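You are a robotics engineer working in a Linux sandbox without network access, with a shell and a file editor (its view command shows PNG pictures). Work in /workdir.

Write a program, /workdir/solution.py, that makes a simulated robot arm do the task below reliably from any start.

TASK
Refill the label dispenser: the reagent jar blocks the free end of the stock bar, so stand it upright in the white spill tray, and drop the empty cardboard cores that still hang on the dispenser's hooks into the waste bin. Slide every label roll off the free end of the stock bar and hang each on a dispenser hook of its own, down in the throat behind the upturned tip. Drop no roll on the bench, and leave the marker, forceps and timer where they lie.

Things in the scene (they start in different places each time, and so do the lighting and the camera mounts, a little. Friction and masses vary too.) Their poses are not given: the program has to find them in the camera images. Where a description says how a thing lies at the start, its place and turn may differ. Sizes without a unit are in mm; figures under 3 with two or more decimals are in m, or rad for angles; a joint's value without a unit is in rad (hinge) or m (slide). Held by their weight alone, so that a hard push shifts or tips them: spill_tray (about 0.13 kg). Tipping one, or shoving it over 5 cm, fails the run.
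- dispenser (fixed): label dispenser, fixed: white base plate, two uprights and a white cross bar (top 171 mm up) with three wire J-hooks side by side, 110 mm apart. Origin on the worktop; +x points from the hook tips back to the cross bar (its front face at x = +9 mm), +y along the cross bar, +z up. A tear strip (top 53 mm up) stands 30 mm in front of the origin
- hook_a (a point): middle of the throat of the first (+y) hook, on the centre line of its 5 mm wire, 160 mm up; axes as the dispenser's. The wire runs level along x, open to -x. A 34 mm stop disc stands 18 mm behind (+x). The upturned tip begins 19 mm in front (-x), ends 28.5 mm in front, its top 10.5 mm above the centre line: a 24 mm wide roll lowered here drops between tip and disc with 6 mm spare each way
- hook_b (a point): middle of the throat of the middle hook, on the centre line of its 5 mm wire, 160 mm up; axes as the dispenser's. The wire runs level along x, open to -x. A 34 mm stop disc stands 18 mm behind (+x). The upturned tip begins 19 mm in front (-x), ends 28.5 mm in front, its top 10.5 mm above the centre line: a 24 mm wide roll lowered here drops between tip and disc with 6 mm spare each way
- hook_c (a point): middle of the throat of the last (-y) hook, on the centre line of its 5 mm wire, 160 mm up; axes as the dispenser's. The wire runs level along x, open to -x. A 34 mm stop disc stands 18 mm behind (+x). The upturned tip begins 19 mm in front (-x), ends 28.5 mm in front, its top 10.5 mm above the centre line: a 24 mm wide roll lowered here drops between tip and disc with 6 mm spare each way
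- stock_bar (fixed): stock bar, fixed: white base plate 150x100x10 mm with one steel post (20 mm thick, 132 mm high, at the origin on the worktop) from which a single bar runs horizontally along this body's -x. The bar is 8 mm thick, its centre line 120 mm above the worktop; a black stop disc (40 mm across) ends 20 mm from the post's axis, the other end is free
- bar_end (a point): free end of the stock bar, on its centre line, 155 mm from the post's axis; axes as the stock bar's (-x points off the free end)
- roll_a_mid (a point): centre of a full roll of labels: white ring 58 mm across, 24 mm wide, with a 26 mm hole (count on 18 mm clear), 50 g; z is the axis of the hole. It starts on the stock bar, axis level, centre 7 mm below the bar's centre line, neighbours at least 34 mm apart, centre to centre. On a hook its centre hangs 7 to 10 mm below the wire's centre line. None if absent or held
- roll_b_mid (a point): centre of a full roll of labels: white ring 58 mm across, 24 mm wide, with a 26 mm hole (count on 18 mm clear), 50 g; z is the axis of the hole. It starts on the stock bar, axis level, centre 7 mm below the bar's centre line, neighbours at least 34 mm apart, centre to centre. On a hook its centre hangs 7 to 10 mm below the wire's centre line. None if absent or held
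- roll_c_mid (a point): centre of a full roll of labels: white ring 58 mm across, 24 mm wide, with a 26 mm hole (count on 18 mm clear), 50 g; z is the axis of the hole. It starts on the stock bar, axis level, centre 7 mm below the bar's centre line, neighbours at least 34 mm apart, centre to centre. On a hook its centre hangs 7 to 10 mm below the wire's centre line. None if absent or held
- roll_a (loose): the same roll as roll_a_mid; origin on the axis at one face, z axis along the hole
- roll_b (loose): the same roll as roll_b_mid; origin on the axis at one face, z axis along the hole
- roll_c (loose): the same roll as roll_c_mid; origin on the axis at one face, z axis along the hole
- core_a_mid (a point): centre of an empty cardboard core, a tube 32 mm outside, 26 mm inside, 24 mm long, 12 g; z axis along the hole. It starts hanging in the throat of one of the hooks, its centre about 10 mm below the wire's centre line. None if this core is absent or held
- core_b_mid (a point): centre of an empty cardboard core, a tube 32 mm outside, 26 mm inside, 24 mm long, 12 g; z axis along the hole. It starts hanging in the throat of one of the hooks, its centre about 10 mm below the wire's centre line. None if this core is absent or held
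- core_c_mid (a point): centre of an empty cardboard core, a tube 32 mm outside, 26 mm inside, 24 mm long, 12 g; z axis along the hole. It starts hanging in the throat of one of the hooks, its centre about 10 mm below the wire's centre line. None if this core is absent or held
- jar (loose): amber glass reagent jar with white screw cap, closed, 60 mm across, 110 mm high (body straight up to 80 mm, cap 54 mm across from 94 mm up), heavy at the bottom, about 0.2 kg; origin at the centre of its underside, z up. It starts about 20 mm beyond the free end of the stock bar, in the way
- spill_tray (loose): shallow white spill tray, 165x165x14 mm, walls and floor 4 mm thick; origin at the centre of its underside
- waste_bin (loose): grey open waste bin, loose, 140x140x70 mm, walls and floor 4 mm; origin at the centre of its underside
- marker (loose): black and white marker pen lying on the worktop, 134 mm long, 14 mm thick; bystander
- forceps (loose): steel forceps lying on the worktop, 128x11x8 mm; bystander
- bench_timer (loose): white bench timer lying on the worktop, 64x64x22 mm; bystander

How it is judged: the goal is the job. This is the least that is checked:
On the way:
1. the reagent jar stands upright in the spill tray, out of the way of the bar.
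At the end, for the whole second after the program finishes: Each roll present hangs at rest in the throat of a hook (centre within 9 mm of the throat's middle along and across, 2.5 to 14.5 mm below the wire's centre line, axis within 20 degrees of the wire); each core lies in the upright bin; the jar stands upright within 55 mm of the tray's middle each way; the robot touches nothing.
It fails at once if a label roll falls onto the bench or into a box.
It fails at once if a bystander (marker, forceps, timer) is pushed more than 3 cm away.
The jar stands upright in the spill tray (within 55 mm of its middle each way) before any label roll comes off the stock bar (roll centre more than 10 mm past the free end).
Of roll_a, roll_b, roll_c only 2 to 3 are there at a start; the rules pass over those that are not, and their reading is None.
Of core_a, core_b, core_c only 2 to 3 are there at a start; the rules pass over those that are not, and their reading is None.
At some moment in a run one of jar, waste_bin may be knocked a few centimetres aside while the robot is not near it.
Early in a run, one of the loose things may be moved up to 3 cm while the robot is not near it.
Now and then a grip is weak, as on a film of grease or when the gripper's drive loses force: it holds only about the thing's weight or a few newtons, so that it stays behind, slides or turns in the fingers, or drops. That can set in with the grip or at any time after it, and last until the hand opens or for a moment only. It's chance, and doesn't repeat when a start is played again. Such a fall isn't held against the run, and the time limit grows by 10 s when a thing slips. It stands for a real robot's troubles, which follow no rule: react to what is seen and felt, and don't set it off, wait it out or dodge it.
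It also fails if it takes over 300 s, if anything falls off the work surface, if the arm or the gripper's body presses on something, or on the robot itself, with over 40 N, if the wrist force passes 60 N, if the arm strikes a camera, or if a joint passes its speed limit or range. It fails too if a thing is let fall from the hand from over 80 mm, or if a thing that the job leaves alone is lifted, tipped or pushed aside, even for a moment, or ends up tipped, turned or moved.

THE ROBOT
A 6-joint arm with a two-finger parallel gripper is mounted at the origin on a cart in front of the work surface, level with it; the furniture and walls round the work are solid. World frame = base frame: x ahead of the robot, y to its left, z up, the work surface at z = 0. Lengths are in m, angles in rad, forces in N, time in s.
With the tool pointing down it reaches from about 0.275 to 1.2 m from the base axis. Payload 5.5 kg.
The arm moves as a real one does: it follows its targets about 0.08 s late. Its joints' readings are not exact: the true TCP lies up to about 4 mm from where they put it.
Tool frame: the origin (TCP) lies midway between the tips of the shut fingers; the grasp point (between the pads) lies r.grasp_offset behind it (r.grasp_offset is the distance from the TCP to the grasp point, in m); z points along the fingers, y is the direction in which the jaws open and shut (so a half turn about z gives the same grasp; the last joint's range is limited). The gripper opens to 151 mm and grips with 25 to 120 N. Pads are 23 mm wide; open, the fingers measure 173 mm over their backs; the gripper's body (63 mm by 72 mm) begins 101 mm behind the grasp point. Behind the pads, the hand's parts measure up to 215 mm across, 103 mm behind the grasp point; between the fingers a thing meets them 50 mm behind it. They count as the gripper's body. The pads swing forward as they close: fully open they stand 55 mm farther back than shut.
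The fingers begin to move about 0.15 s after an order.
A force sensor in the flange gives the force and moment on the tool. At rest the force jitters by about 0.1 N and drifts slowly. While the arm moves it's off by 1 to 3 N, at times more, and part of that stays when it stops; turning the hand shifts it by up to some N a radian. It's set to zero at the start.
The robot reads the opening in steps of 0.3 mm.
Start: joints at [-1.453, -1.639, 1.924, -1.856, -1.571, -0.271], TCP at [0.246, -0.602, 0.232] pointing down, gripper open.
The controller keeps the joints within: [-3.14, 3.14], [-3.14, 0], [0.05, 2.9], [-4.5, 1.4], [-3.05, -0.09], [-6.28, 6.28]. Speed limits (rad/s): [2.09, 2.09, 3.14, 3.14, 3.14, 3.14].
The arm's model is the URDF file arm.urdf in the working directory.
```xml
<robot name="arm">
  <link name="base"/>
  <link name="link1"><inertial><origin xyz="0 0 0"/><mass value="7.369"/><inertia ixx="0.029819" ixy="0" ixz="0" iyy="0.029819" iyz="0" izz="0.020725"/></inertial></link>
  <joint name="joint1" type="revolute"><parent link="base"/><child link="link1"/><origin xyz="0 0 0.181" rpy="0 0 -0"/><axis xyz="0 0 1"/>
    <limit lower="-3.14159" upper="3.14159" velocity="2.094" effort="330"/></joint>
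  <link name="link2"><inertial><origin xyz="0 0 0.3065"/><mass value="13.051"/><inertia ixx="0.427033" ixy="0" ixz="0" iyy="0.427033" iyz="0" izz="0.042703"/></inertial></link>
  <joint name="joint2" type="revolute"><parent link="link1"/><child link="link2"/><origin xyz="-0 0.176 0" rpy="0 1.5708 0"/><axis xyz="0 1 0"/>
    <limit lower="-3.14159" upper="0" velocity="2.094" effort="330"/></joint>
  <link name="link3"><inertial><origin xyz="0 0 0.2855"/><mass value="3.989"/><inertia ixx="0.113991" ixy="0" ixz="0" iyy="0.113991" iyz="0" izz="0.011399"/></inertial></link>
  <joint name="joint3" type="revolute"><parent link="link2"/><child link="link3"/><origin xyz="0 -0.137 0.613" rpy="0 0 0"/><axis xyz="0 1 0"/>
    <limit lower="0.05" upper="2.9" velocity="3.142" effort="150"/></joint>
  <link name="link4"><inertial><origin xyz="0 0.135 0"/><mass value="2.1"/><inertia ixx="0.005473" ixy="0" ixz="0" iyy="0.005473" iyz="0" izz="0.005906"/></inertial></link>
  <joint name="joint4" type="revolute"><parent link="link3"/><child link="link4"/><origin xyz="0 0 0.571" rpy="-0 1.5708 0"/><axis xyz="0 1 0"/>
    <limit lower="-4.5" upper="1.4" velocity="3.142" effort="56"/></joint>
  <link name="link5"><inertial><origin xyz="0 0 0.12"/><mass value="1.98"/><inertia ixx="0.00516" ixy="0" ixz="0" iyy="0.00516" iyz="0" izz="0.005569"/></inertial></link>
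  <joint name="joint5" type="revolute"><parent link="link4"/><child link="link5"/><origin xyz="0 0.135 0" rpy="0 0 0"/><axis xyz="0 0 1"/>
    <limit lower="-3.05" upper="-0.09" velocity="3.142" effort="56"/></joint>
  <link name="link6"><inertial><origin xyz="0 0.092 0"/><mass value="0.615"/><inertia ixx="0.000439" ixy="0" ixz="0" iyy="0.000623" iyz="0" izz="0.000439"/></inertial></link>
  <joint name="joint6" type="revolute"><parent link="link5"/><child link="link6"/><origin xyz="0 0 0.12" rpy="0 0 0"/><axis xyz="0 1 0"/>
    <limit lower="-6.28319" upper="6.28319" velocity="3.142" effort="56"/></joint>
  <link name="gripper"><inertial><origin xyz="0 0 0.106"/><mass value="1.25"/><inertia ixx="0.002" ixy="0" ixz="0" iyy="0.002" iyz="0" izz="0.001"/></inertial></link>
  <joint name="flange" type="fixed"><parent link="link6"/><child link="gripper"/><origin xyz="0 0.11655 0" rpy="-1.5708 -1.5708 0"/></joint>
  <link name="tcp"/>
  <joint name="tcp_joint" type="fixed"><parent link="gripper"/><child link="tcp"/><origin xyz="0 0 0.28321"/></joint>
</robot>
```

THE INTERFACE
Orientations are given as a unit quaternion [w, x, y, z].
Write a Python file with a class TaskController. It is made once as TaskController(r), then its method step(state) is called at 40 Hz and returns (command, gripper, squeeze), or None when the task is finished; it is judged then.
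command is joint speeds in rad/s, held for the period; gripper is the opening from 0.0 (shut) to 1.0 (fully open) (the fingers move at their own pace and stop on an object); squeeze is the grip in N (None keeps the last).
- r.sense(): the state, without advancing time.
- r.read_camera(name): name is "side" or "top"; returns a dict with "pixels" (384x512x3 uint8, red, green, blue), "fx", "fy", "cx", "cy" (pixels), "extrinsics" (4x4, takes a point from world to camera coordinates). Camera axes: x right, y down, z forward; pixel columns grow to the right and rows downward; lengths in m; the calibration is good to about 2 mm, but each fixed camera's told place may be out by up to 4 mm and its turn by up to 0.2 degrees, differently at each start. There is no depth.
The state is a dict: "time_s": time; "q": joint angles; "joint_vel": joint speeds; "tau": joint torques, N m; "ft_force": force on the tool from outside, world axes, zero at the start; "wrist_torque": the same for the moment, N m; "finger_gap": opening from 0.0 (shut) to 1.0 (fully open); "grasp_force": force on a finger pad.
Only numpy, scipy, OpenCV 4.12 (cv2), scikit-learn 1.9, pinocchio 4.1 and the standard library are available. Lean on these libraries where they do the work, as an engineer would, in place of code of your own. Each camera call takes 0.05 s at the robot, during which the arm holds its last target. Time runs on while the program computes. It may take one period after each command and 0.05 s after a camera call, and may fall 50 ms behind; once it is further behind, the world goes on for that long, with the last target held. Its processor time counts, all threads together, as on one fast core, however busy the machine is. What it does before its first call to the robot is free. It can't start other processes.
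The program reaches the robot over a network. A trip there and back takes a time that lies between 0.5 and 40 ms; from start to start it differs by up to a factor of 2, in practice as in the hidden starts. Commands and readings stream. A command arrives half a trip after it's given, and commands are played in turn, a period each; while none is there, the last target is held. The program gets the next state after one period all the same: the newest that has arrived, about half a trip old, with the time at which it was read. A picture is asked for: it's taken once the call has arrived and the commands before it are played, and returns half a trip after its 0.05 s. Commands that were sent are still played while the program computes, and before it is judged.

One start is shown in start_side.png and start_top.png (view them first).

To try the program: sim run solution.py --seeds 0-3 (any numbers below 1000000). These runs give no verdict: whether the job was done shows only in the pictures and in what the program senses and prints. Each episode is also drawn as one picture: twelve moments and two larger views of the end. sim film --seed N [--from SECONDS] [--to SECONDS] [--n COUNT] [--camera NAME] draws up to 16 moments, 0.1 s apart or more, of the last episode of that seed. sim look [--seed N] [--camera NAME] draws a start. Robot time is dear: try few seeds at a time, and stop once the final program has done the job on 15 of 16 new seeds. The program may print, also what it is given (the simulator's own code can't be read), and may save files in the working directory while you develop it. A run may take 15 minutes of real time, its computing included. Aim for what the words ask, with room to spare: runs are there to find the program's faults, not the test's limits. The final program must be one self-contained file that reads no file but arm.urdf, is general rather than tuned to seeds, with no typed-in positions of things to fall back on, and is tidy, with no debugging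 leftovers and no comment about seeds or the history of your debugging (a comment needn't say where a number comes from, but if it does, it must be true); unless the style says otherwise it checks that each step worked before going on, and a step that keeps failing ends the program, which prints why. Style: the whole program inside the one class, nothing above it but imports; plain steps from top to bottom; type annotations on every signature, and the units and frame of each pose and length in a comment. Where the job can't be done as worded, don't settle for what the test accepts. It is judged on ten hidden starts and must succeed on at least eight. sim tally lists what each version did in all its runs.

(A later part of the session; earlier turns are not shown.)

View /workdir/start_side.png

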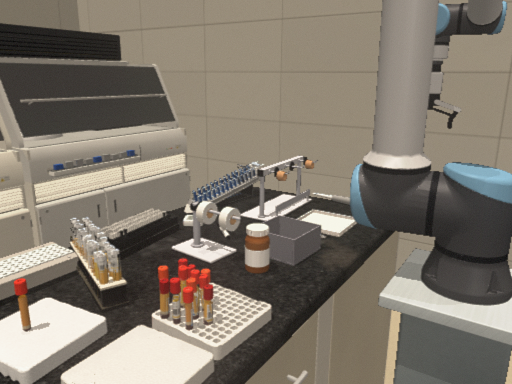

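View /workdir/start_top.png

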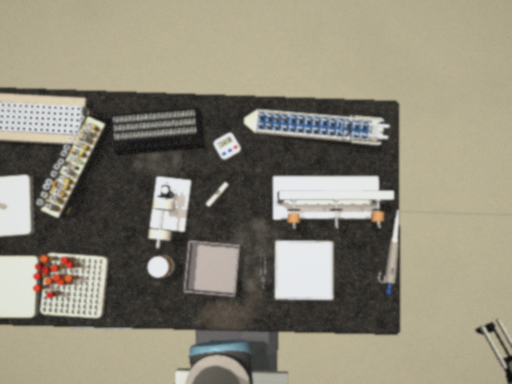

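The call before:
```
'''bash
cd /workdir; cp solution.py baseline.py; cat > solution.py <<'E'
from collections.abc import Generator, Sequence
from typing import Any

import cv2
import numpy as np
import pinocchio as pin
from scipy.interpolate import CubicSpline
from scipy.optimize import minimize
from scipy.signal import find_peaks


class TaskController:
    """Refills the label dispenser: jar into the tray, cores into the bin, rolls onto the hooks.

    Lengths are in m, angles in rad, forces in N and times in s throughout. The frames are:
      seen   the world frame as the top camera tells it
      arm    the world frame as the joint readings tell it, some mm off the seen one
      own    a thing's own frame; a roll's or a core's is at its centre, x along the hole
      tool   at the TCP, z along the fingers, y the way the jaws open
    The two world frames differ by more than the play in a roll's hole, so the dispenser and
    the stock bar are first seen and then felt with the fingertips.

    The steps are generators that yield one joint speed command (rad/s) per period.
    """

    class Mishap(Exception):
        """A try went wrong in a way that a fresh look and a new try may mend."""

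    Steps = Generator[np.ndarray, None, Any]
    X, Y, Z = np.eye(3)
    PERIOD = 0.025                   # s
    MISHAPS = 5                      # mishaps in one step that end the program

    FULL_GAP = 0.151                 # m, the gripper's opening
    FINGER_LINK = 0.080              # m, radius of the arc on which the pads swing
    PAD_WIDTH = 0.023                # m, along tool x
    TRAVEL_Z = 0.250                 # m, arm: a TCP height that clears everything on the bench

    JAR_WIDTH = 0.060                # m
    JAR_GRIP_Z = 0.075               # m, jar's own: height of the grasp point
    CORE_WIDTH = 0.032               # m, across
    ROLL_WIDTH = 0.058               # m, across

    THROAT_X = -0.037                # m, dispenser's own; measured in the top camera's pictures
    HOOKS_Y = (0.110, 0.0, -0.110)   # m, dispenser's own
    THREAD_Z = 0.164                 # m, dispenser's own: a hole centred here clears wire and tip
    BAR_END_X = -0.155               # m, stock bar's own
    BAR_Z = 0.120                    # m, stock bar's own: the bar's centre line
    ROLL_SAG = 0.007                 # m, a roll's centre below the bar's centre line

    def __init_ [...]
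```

```text
logs/1799224466173128844.pkl
{'dispenser': np.float32(0.7796802), 'spill tray': np.float32(0.87905675), 'waste bin': np.float32(0.746022), 'stock bar': np.float32(0.7627241), 'jar': (np.float32(0.8621882), np.float32(0.62824494), np.float64(0.0))}
 15 t0.88 b0.75 jar [0.86 0.63 0.  ] [ -8. 487.] cores 0.0 0 [(-117, 0.31), (-70, 0.05), (-42, 0.19)] [(0.24, 0.14, 2), (0.32, 0.1, 7), (0.16, 0.13, 1)]
 40 t0.88 b0.75 jar [0.51 0.29 0.  ] [ 4. -5.] cores 0.0 0 [(-117, 0.31), (-70, 0.05), (-42, 0.19)] [(0.24, 0.14, 2), (0.31, 0.11, 3), (0.16, 0.12, 0)]
 49 t0.88 b0.75 jar [0.51 0.3  0.  ] [ 4. -5.] cores 1.0 0 [(-117, 0.31), (-70, 0.06), (-42, 0.19)] [(0.33, 0.12, 6), (0.31, 0.11, 3), (0.16, 0.13, 1)]
 58 t0.88 b0.74 jar [0.56 0.46 0.  ] [-49.   1.] cores 1.9 0 [(-117, 0.31), (-70, 0.06), (-42, 0.19)] [(0.33, 0.12, 6), (0.31, 0.11, 3), (0.2, 0.1, 3)]
 70 t0.88 b0.74 jar [0.56 0.46 0.  ] [-49.   1.] cores 1.9 0 [(-92, 0.06), (-42, 0.18)] [(0.39, 0.23, 0), (0.31, 0.11, 3), (0.2, 0.11, 3)]
 82 t0.88 b0.74 jar [0.56 0.46 0.  ] [-49.   1.] cores 1.9 0 [(-91, 0.07), (-32, 0.04)] [(0.39, 0.23, 0), (0.39, 0.22, 0), (0.2, 0.1, 3)]
logs/1799224617613314642.pkl
{'dispenser': np.float32(0.75815636), 'spill tray': np.float32(0.88459545), 'waste bin': np.float32(0.7342417), 'stock bar': np.float32(0.8680654), 'jar': (np.float32(0.8595459), np.float32(0.6270419), np.float64(0.0))}
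 16 t0.88 b0.74 jar [0.86 0.63 0.  ] [ 39. 158.] cores 0.0 0 [(-114, 0.04), (-77, 0.16), (-35, 0.15)] [(0.11, 0.1, -1), (0.11, 0.14, 2), (0.16, 0.09, 0)]
 40 t0.88 b0.75 jar [0.47 0.28 0.  ] [ 1. -0.] cores 0.0 0 [(-114, 0.05), (-77, 0.16), (-35, 0.15)] [(0.12, 0.11, -1), (0.11, 0.14, 2), (0.16, 0.09, 0)]
 48 t0.88 b0.73 jar [0.47 0.27 0.  ] [ 1. -1.] cores 0.7 0 [(-114, 0.05), (-77, 0.15), (-36, 0.15)] [(0.13, 0.09, 8), (0.12, 0.14, 2), (0.16, 0.09, 0)]
 56 t0.88 b0.73 jar [0.46 0.27 0.  ] [ 1. -1.] cores 1.5 0 [(-113, 0.04), (-77, 0.15), (-37, 0.15)] [(0.13, 0.09, 8), (0.12, 0.1, 8), (0.16, 0.09, 0)]
 64 t0.88 b0.73 jar [0.46 0.27 0.  ] [ 1. -0.] cores 2.4 0 [(-115, 0.04), (-76, 0.16), (-37, 0.14)] [(0.14, 0.09, 8), (0.13, 0.09, -8), (0.11, 0.08, 8)]
 76 t0.88 b0.73 jar [0.46 0.28 0.  ] [ 1. -0.] cores 2.4 0 [(-93, 0.06), (-36, 0.21)] [(0.45, 0.26, 0), (0.13, 0.09, -8), (0.1, 0.08, 8)]
 89 t0.88 b0.73 jar [0.47 0.27 0.  ] [ 1. -1.] cores 2.4 0 [(-90, 0.05), (-34, 0.04)] [(0.45, 0.27, 0), (0.47, 0.3, 1), (0.1, 0.09, 8)]
logs/1799224617851480712.pkl
{'dispenser': np.float32(0.77436024), 'spill tray': np.float32(0.87727654), 'waste bin': np.float32(0.72032994), 'stock bar': np.float32(0.86124164), 'jar': (np.float32(0.85063195), np.float32(0.6142439), np.float64(0.0))}
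 15 t0.88 b0.72 jar [0.85 0.61 0.  ] [ 10. 169.] cores 0.0 2 [(-121, 0.34), (-92, 0.08), (-40, 0.23)] [(0.14, 0.16, 1), (0.12, 0.14, 3), (0.19, 0.11, -3)]
 39 t0.88 b0.72 jar [0.6  0.41 0.  ] [1. 0.] cores 0.0 3 [(-121, 0.34), (-92, 0.08), (-40, 0.23)] [(0.14, 0.16, 1), (0.13, 0.14, 3), (0.2, 0.12, -4)]
 46 t0.88 b0.67 jar [0.6  0.41 0.  ] [1. 0.] cores 1.1 2 [(-121, 0.33), (-92, 0.08), (-40, 0.23)] [(0.13, 0.15, -8), (0.12, 0.15, 4), (0.19, 0.11, -3)]
 54 t0.88 b0.67 jar [0.6  0.42 0.  ] [1. 0.] cores 2.1 1 [(-121, 0.33), (-92, 0.08), (-40, 0.23)] [(0.12, 0.19, -8), (0.15, 0.06, -8), (0.19, 0.11, -3)]
 62 t0.88 b0.68 jar [0.6  0.41 0.  ] [1. 0.] cores 3.2 1 [(-121, 0.33), (-92, 0.08), (-40, 0.23)] [(0.13, 0.19, -8), (0.16, 0.06, -8), (0.09, 0.06, -8)]
 74 t0.88 b0.67 jar [0.6  0.41 0.  ] [1. 0.] cores 3.2 3 [(-90, 0.08), (-40, 0.23)] [(0.44, 0.29, 0), (0.14, 0.06, -8), (0.09, 0.06, -8)]
 87 t0.88 b0.67 jar [0.6  0.42 0.  ] [ 1. -0.] cores 3.2 2 [(-89, 0.1), (-60, 0.05)] [(0.44, 0.29, 0), (0.45, 0.22, -2), (0.09, 0.04, -8)]
logs/1799224618572960619.pkl
{'dispenser': np.float32(0.76195437), 'spill tray': np.float32(0.878496), 'waste bin': np.float32(0.71886903), 'stock bar': np.float32(0.7411182), 'jar': (np.float32(0.8287978), np.float32(0.60007423), np.float64(0.0))}
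 15 t0.88 b0.72 jar [0.83 0.6  0.  ] [ 70. 514.] cores 0.0 0 [(-119, 0.24), (-81, 0.21), (-37, 0.03)] [(0.3, 0.17, 8), (0.17, 0.16, 8), (0.1, 0.17, 8)]
 40 t0.87 b0.72 jar [0.54 0.41 0.  ] [ 3. -3.] cores 0.0 0 [(-119, 0.25), (-81, 0.21), (-37, 0.03)] [(0.3, 0.17, 8), (0.18, 0.16, 8), (0.11, 0.17, 8)]
 49 t0.87 b0.72 jar [0.55 0.42 0.  ] [ 3. -3.] cores 0.9 0 [(-119, 0.25), (-82, 0.2), (-37, 0.03)] [(0.3, 0.17, 8), (0.33, 0.08, 8), (0.1, 0.17, 8)]
 57 t0.87 b0.72 jar [0.55 0.42 0.  ] [ 3. -3.] cores 2.0 0 [(-119, 0.24), (-81, 0.21), (-36, 0.03)] [(0.3, 0.17, 8), (0.33, 0.08, 8), (0.23, 0.09, 8)]
 69 t0.87 b0.65 jar [0.54 0.41 0.  ] [ 3. -3.] cores 1.9 0 [(-82, 0.29)] [(0.42, 0.32, 0), (0.33, 0.08, 8), (0.23, 0.09, 8)]
 81 t0.87 b0.65 jar [0.54 0.41 0.  ] [ 3. -3.] cores 2.0 0 [] [(0.41, 0.32, 0), (0.44, 0.3, 1), (0.23, 0.09, 8)]
logs/1799224618644016759.pkl
{'dispenser': np.float32(0.7692962), 'spill tray': np.float32(0.88206404), 'waste bin': np.float32(0.747701), 'stock bar': np.float32(0.83787936), 'jar': (np.float32(0.8039202), np.float32(0.58612615), np.float64(0.0))}
 17 t0.88 b0.75 jar [0.8  0.59 0.  ] [ 48. 142.] cores 0.0 4 [(-77, 0.18), (-36, 0.19)] [(0.21, 0.09, 8), (0.09, 0.17, 8), (0.12, 0.1, 0)]
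 40 t0.88 b0.75 jar [0.48 0.27 0.  ] [1. 0.] cores 0.0 5 [(-77, 0.18), (-35, 0.19)] [(0.21, 0.09, 8), (0.09, 0.16, 8), (0.12, 0.1, 0)]
 49 t0.88 b0.75 jar [0.48 0.27 0.  ] [ 1. -0.] cores 1.1 4 [(-77, 0.18), (-36, 0.19)] [(0.2, 0.1, 8), (0.17, 0.09, 8), (0.12, 0.1, 0)]
 56 t0.88 b0.75 jar [0.48 0.27 0.  ] [ 1. -0.] cores 2.0 5 [(-77, 0.18), (-36, 0.19)] [(0.19, 0.11, 8), (0.17, 0.09, 8), (0.18, 0.05, 8)]
 69 t0.88 b0.75 jar [0.48 0.27 0.  ] [1. 0.] cores 2.0 3 [(-90, 0.09), (-36, 0.21)] [(0.45, 0.36, 0), (0.17, 0.09, 8), (0.18, 0.05, 8)]
 81 t0.88 b0.75 jar [0.48 0.27 0.  ] [1. 0.] cores 2.0 5 [(-90, 0.1)] [(0.46, 0.35, 0), (0.45, 0.2, 1), (0.18, 0.05, 8)]
logs/1799224738356666584.pkl
{'dispenser': np.float32(0.73949003), 'spill tray': np.float32(0.87773967), 'waste bin': np.float32(0.7153079), 'stock bar': np.float32(0.6128445), 'jar': (np.float32(0.8168503), np.float32(0.5966197), np.float64(0.0))}
 16 t0.88 b0.71 jar [0.82 0.6  0.  ] [ 46. 576.] cores 0.0 0 [(-146, 0.05), (-118, 0.22), (-78, 0.1), (-42, 0.13)] [(0.19, 0.11, 3), (0.19, 0.12, 3), (0.17, 0.09, 2)]
 41 t0.88 b0.72 jar [0.43 0.28 0.  ] [ 2. -1.] cores 0.0 0 [(-118, 0.22), (-78, 0.1), (-42, 0.13)] [(0.19, 0.11, 4), (0.19, 0.13, 3), (0.17, 0.09, 2)]
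 49 t0.88 b0.72 jar [0.43 0.28 0.  ] [ 1. -1.] cores 1.4 0 [(-118, 0.22), (-78, 0.1), (-42, 0.13)] [(0.39, 0.07, 8), (0.19, 0.13, 3), (0.17, 0.09, 3)]
 58 t0.88 b0.72 jar [0.43 0.28 0.  ] [ 1. -1.] cores 1.4 0 [(-118, 0.22), (-78, 0.1), (-42, 0.13)] [(0.39, 0.07, 8), (0.18, 0.13, 3), (0.17, 0.09, 2)]
 66 t0.88 b0.73 jar [0.43 0.28 0.  ] [ 2. -1.] cores 2.1 5 [(-118, 0.23), (-78, 0.1), (-42, 0.13)] [(0.39, 0.07, 8), (0.18, 0.12, 3), (0.2, 0.05, 7)]
 78 t0.88 b0.73 jar [0.43 0.28 0.  ] [ 2. -1.] cores 2.1 3 [(-80, 0.17), (-42, 0.13)] [(0.4, 0.2, 2), (0.18, 0.12, 3), (0.2, 0.05, 7)]
logs/1799224742799306422.pkl
{'dispenser': np.float32(0.7215979), 'spill tray': np.float32(0.8501028), 'waste bin': np.float32(0.6303317), 'stock bar': np.float32(0.8504629), 'jar': (np.float32(0.8380467), np.float32(0.5965071), np.float64(0.0))}
 16 t0.85 b0.63 jar [0.84 0.6  0.  ] [121. 454.] cores 0.0 0 [(-109, 0.04), (-76, 0.23), (-39, 0.13)] [(0.2, 0.13, 8), (0.21, 0.1, 8), (0.15, 0.11, 6)]
 41 t0.85 b0.63 jar [0.41 0.29 0.  ] [17. 41.] cores 0.0 0 [(-110, 0.05), (-76, 0.23), (-39, 0.14)] [(0.2, 0.13, 8), (0.21, 0.1, 8), (0.15, 0.1, 8)]
 49 t0.85 b0.63 jar [0.42 0.29 0.  ] [17. 41.] cores 1.0 0 [(-110, 0.04), (-76, 0.24), (-39, 0.13)] [(0.37, 0.07, 8), (0.21, 0.1, 8), (0.16, 0.1, 7)]
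 58 t0.85 b0.63 jar [0.41 0.28 0.  ] [17. 41.] cores 1.8 0 [(-110, 0.04), (-76, 0.24), (-39, 0.13)] [(0.37, 0.07, 8), (0.37, 0.08, 8), (0.15, 0.11, 7)]
 66 t0.85 b0.63 jar [0.41 0.29 0.  ] [17. 41.] cores 2.6 0 [(-109, 0.04), (-76, 0.24), (-39, 0.13)] [(0.38, 0.07, 8), (0.38, 0.08, 8), (0.25, 0.07, 8)]
 78 t0.85 b0.63 jar [0.41 0.29 0.  ] [17. 41.] cores 2.6 0 [(-87, 0.04), (-39, 0.21)] [(0.45, 0.24, 0), (0.37, 0.08, 8), (0.25, 0.07, 8)]
 91 t0.85 b0.63 jar [0.41 0.29 0.  ] [17. 41.] cores 2.6 0 [(-87, 0.04), (-34, 0.05)] [(0.44, 0.24, 0), (0.41, 0.28, -2), (0.25, 0.07, 8)]
logs/1799224745944526402.pkl
{'dispenser': np.float32(0.76117074), 'spill tray': np.float32(0.8845365), 'waste bin': np.float32(0.6646697), 'stock bar': np.float32(0.6887373), 'jar': (np.float32(0.78816575), np.float32(0.60417706), np.float64(0.0))}
 16 t0.88 b0.66 jar [0.79 0.61 0.  ] [-27. 165.] cores 0.0 0 [(-118, 0.19), (-70, 0.05), (-42, 0.21)] [(0.11, 0.11, -1), (0.16, 0.13, -3), (0.17, 0.08, -1)]
 40 t0.88 b0.66 jar [0.5  0.29 0.  ] [-35. -19.] cores 0.0 0 [(-118, 0.19), (-70, 0.05), (-42, 0.21)] [(0.11, 0.12, -1), (0.15, 0.13, -3), (0.16, 0.08, -1)]
 49 t0.88 b0.66 jar [0.5  0.29 0.  ] [-35. -19.] cores 1.0 0 [(-118, 0.19), (-70, 0.05), (-42, 0.21)] [(0.11, 0.09, -8), (0.16, 0.13, -2), (0.16, 0.08, -1)]
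 57 t0.88 b0.67 jar [0.5  0.29 0.  ] [-35. -19.] cores 1.3 0 [(-118, 0.19), (-42, 0.21)] [(0.11, 0.09, -8), (0.11, 0.12, -8), (0.17, 0.08, -2)]
 65 t0.88 b0.66 jar [0.5  0.29 0.  ] [-35. -19.] cores 2.2 0 [(-118, 0.19), (-42, 0.21)] [(0.11, 0.1, -8), (0.11, 0.12, -8), (0.1, 0.06, -6)]
 77 t0.88 b0.66 jar [0.5  0.29 0.  ] [-35. -19.] cores 2.2 0 [(-93, 0.07), (-42, 0.21)] [(0.47, 0.36, 0), (0.11, 0.12, -8), (0.1, 0.06, -6)]
 89 t0.88 b0.66 jar [0.5  0.29 0.  ] [-35. -19.] cores 2.2 0 [(-94, 0.06), (-39, 0.03)] [(0.47, 0.36, 0), (0.49, 0.28, 1), (0.1, 0.06, -6)]
logs/1799224750440822008.pkl
{'dispenser': np.float32(0.78041124), 'spill tray': np.float32(0.86697716), 'waste bin': np.float32(0.74869144), 'stock bar': np.float32(0.85621816), 'jar': (np.float32(0.83044815), np.float32(0.610802), np.float64(0.0))}
 16 t0.87 b0.75 jar [0.83 0.61 0.  ] [ 43. 219.] cores 0.0 0 [(-121, 0.32), (-90, 0.07), (-39, 0.15)] [(0.13, 0.15, 8), (0.29, 0.13, 8), (0.09, 0.09, 8)]
 40 t0.87 b0.74 jar [0.49 0.28 0.  ] [ 6. -7.] cores 0.0 0 [(-121, 0.32), (-90, 0.07), (-39, 0.14)] [(0.13, 0.15, 8), (0.29, 0.13, 8), (0.09, 0.09, 8)]
 48 t0.87 b0.73 jar [0.49 0.28 0.  ] [ 6. -7.] cores 0.9 0 [(-121, 0.32), (-90, 0.07), (-39, 0.14)] [(0.29, 0.1, 8), (0.29, 0.13, 8), (0.11, 0.07, -3)]
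 55 t0.87 b0.73 jar [0.49 0.28 0.  ] [ 6. -7.] cores 1.8 0 [(-121, 0.32), (-90, 0.07), (-39, 0.15)] [(0.29, 0.1, 8), (0.29, 0.13, 8), (0.18, 0.04, 8)]
 67 t0.87 b0.73 jar [0.48 0.27 0.  ] [ 6. -7.] cores 1.9 0 [(-91, 0.09), (-39, 0.16)] [(0.43, 0.26, 1), (0.29, 0.14, 8), (0.18, 0.04, 8)]
 80 t0.87 b0.73 jar [0.49 0.28 0.  ] [ 6. -7.] cores 1.8 0 [(-92, 0.11), (-35, 0.03)] [(0.43, 0.24, 1), (0.43, 0.25, 1), (0.18, 0.06, 8)]
```

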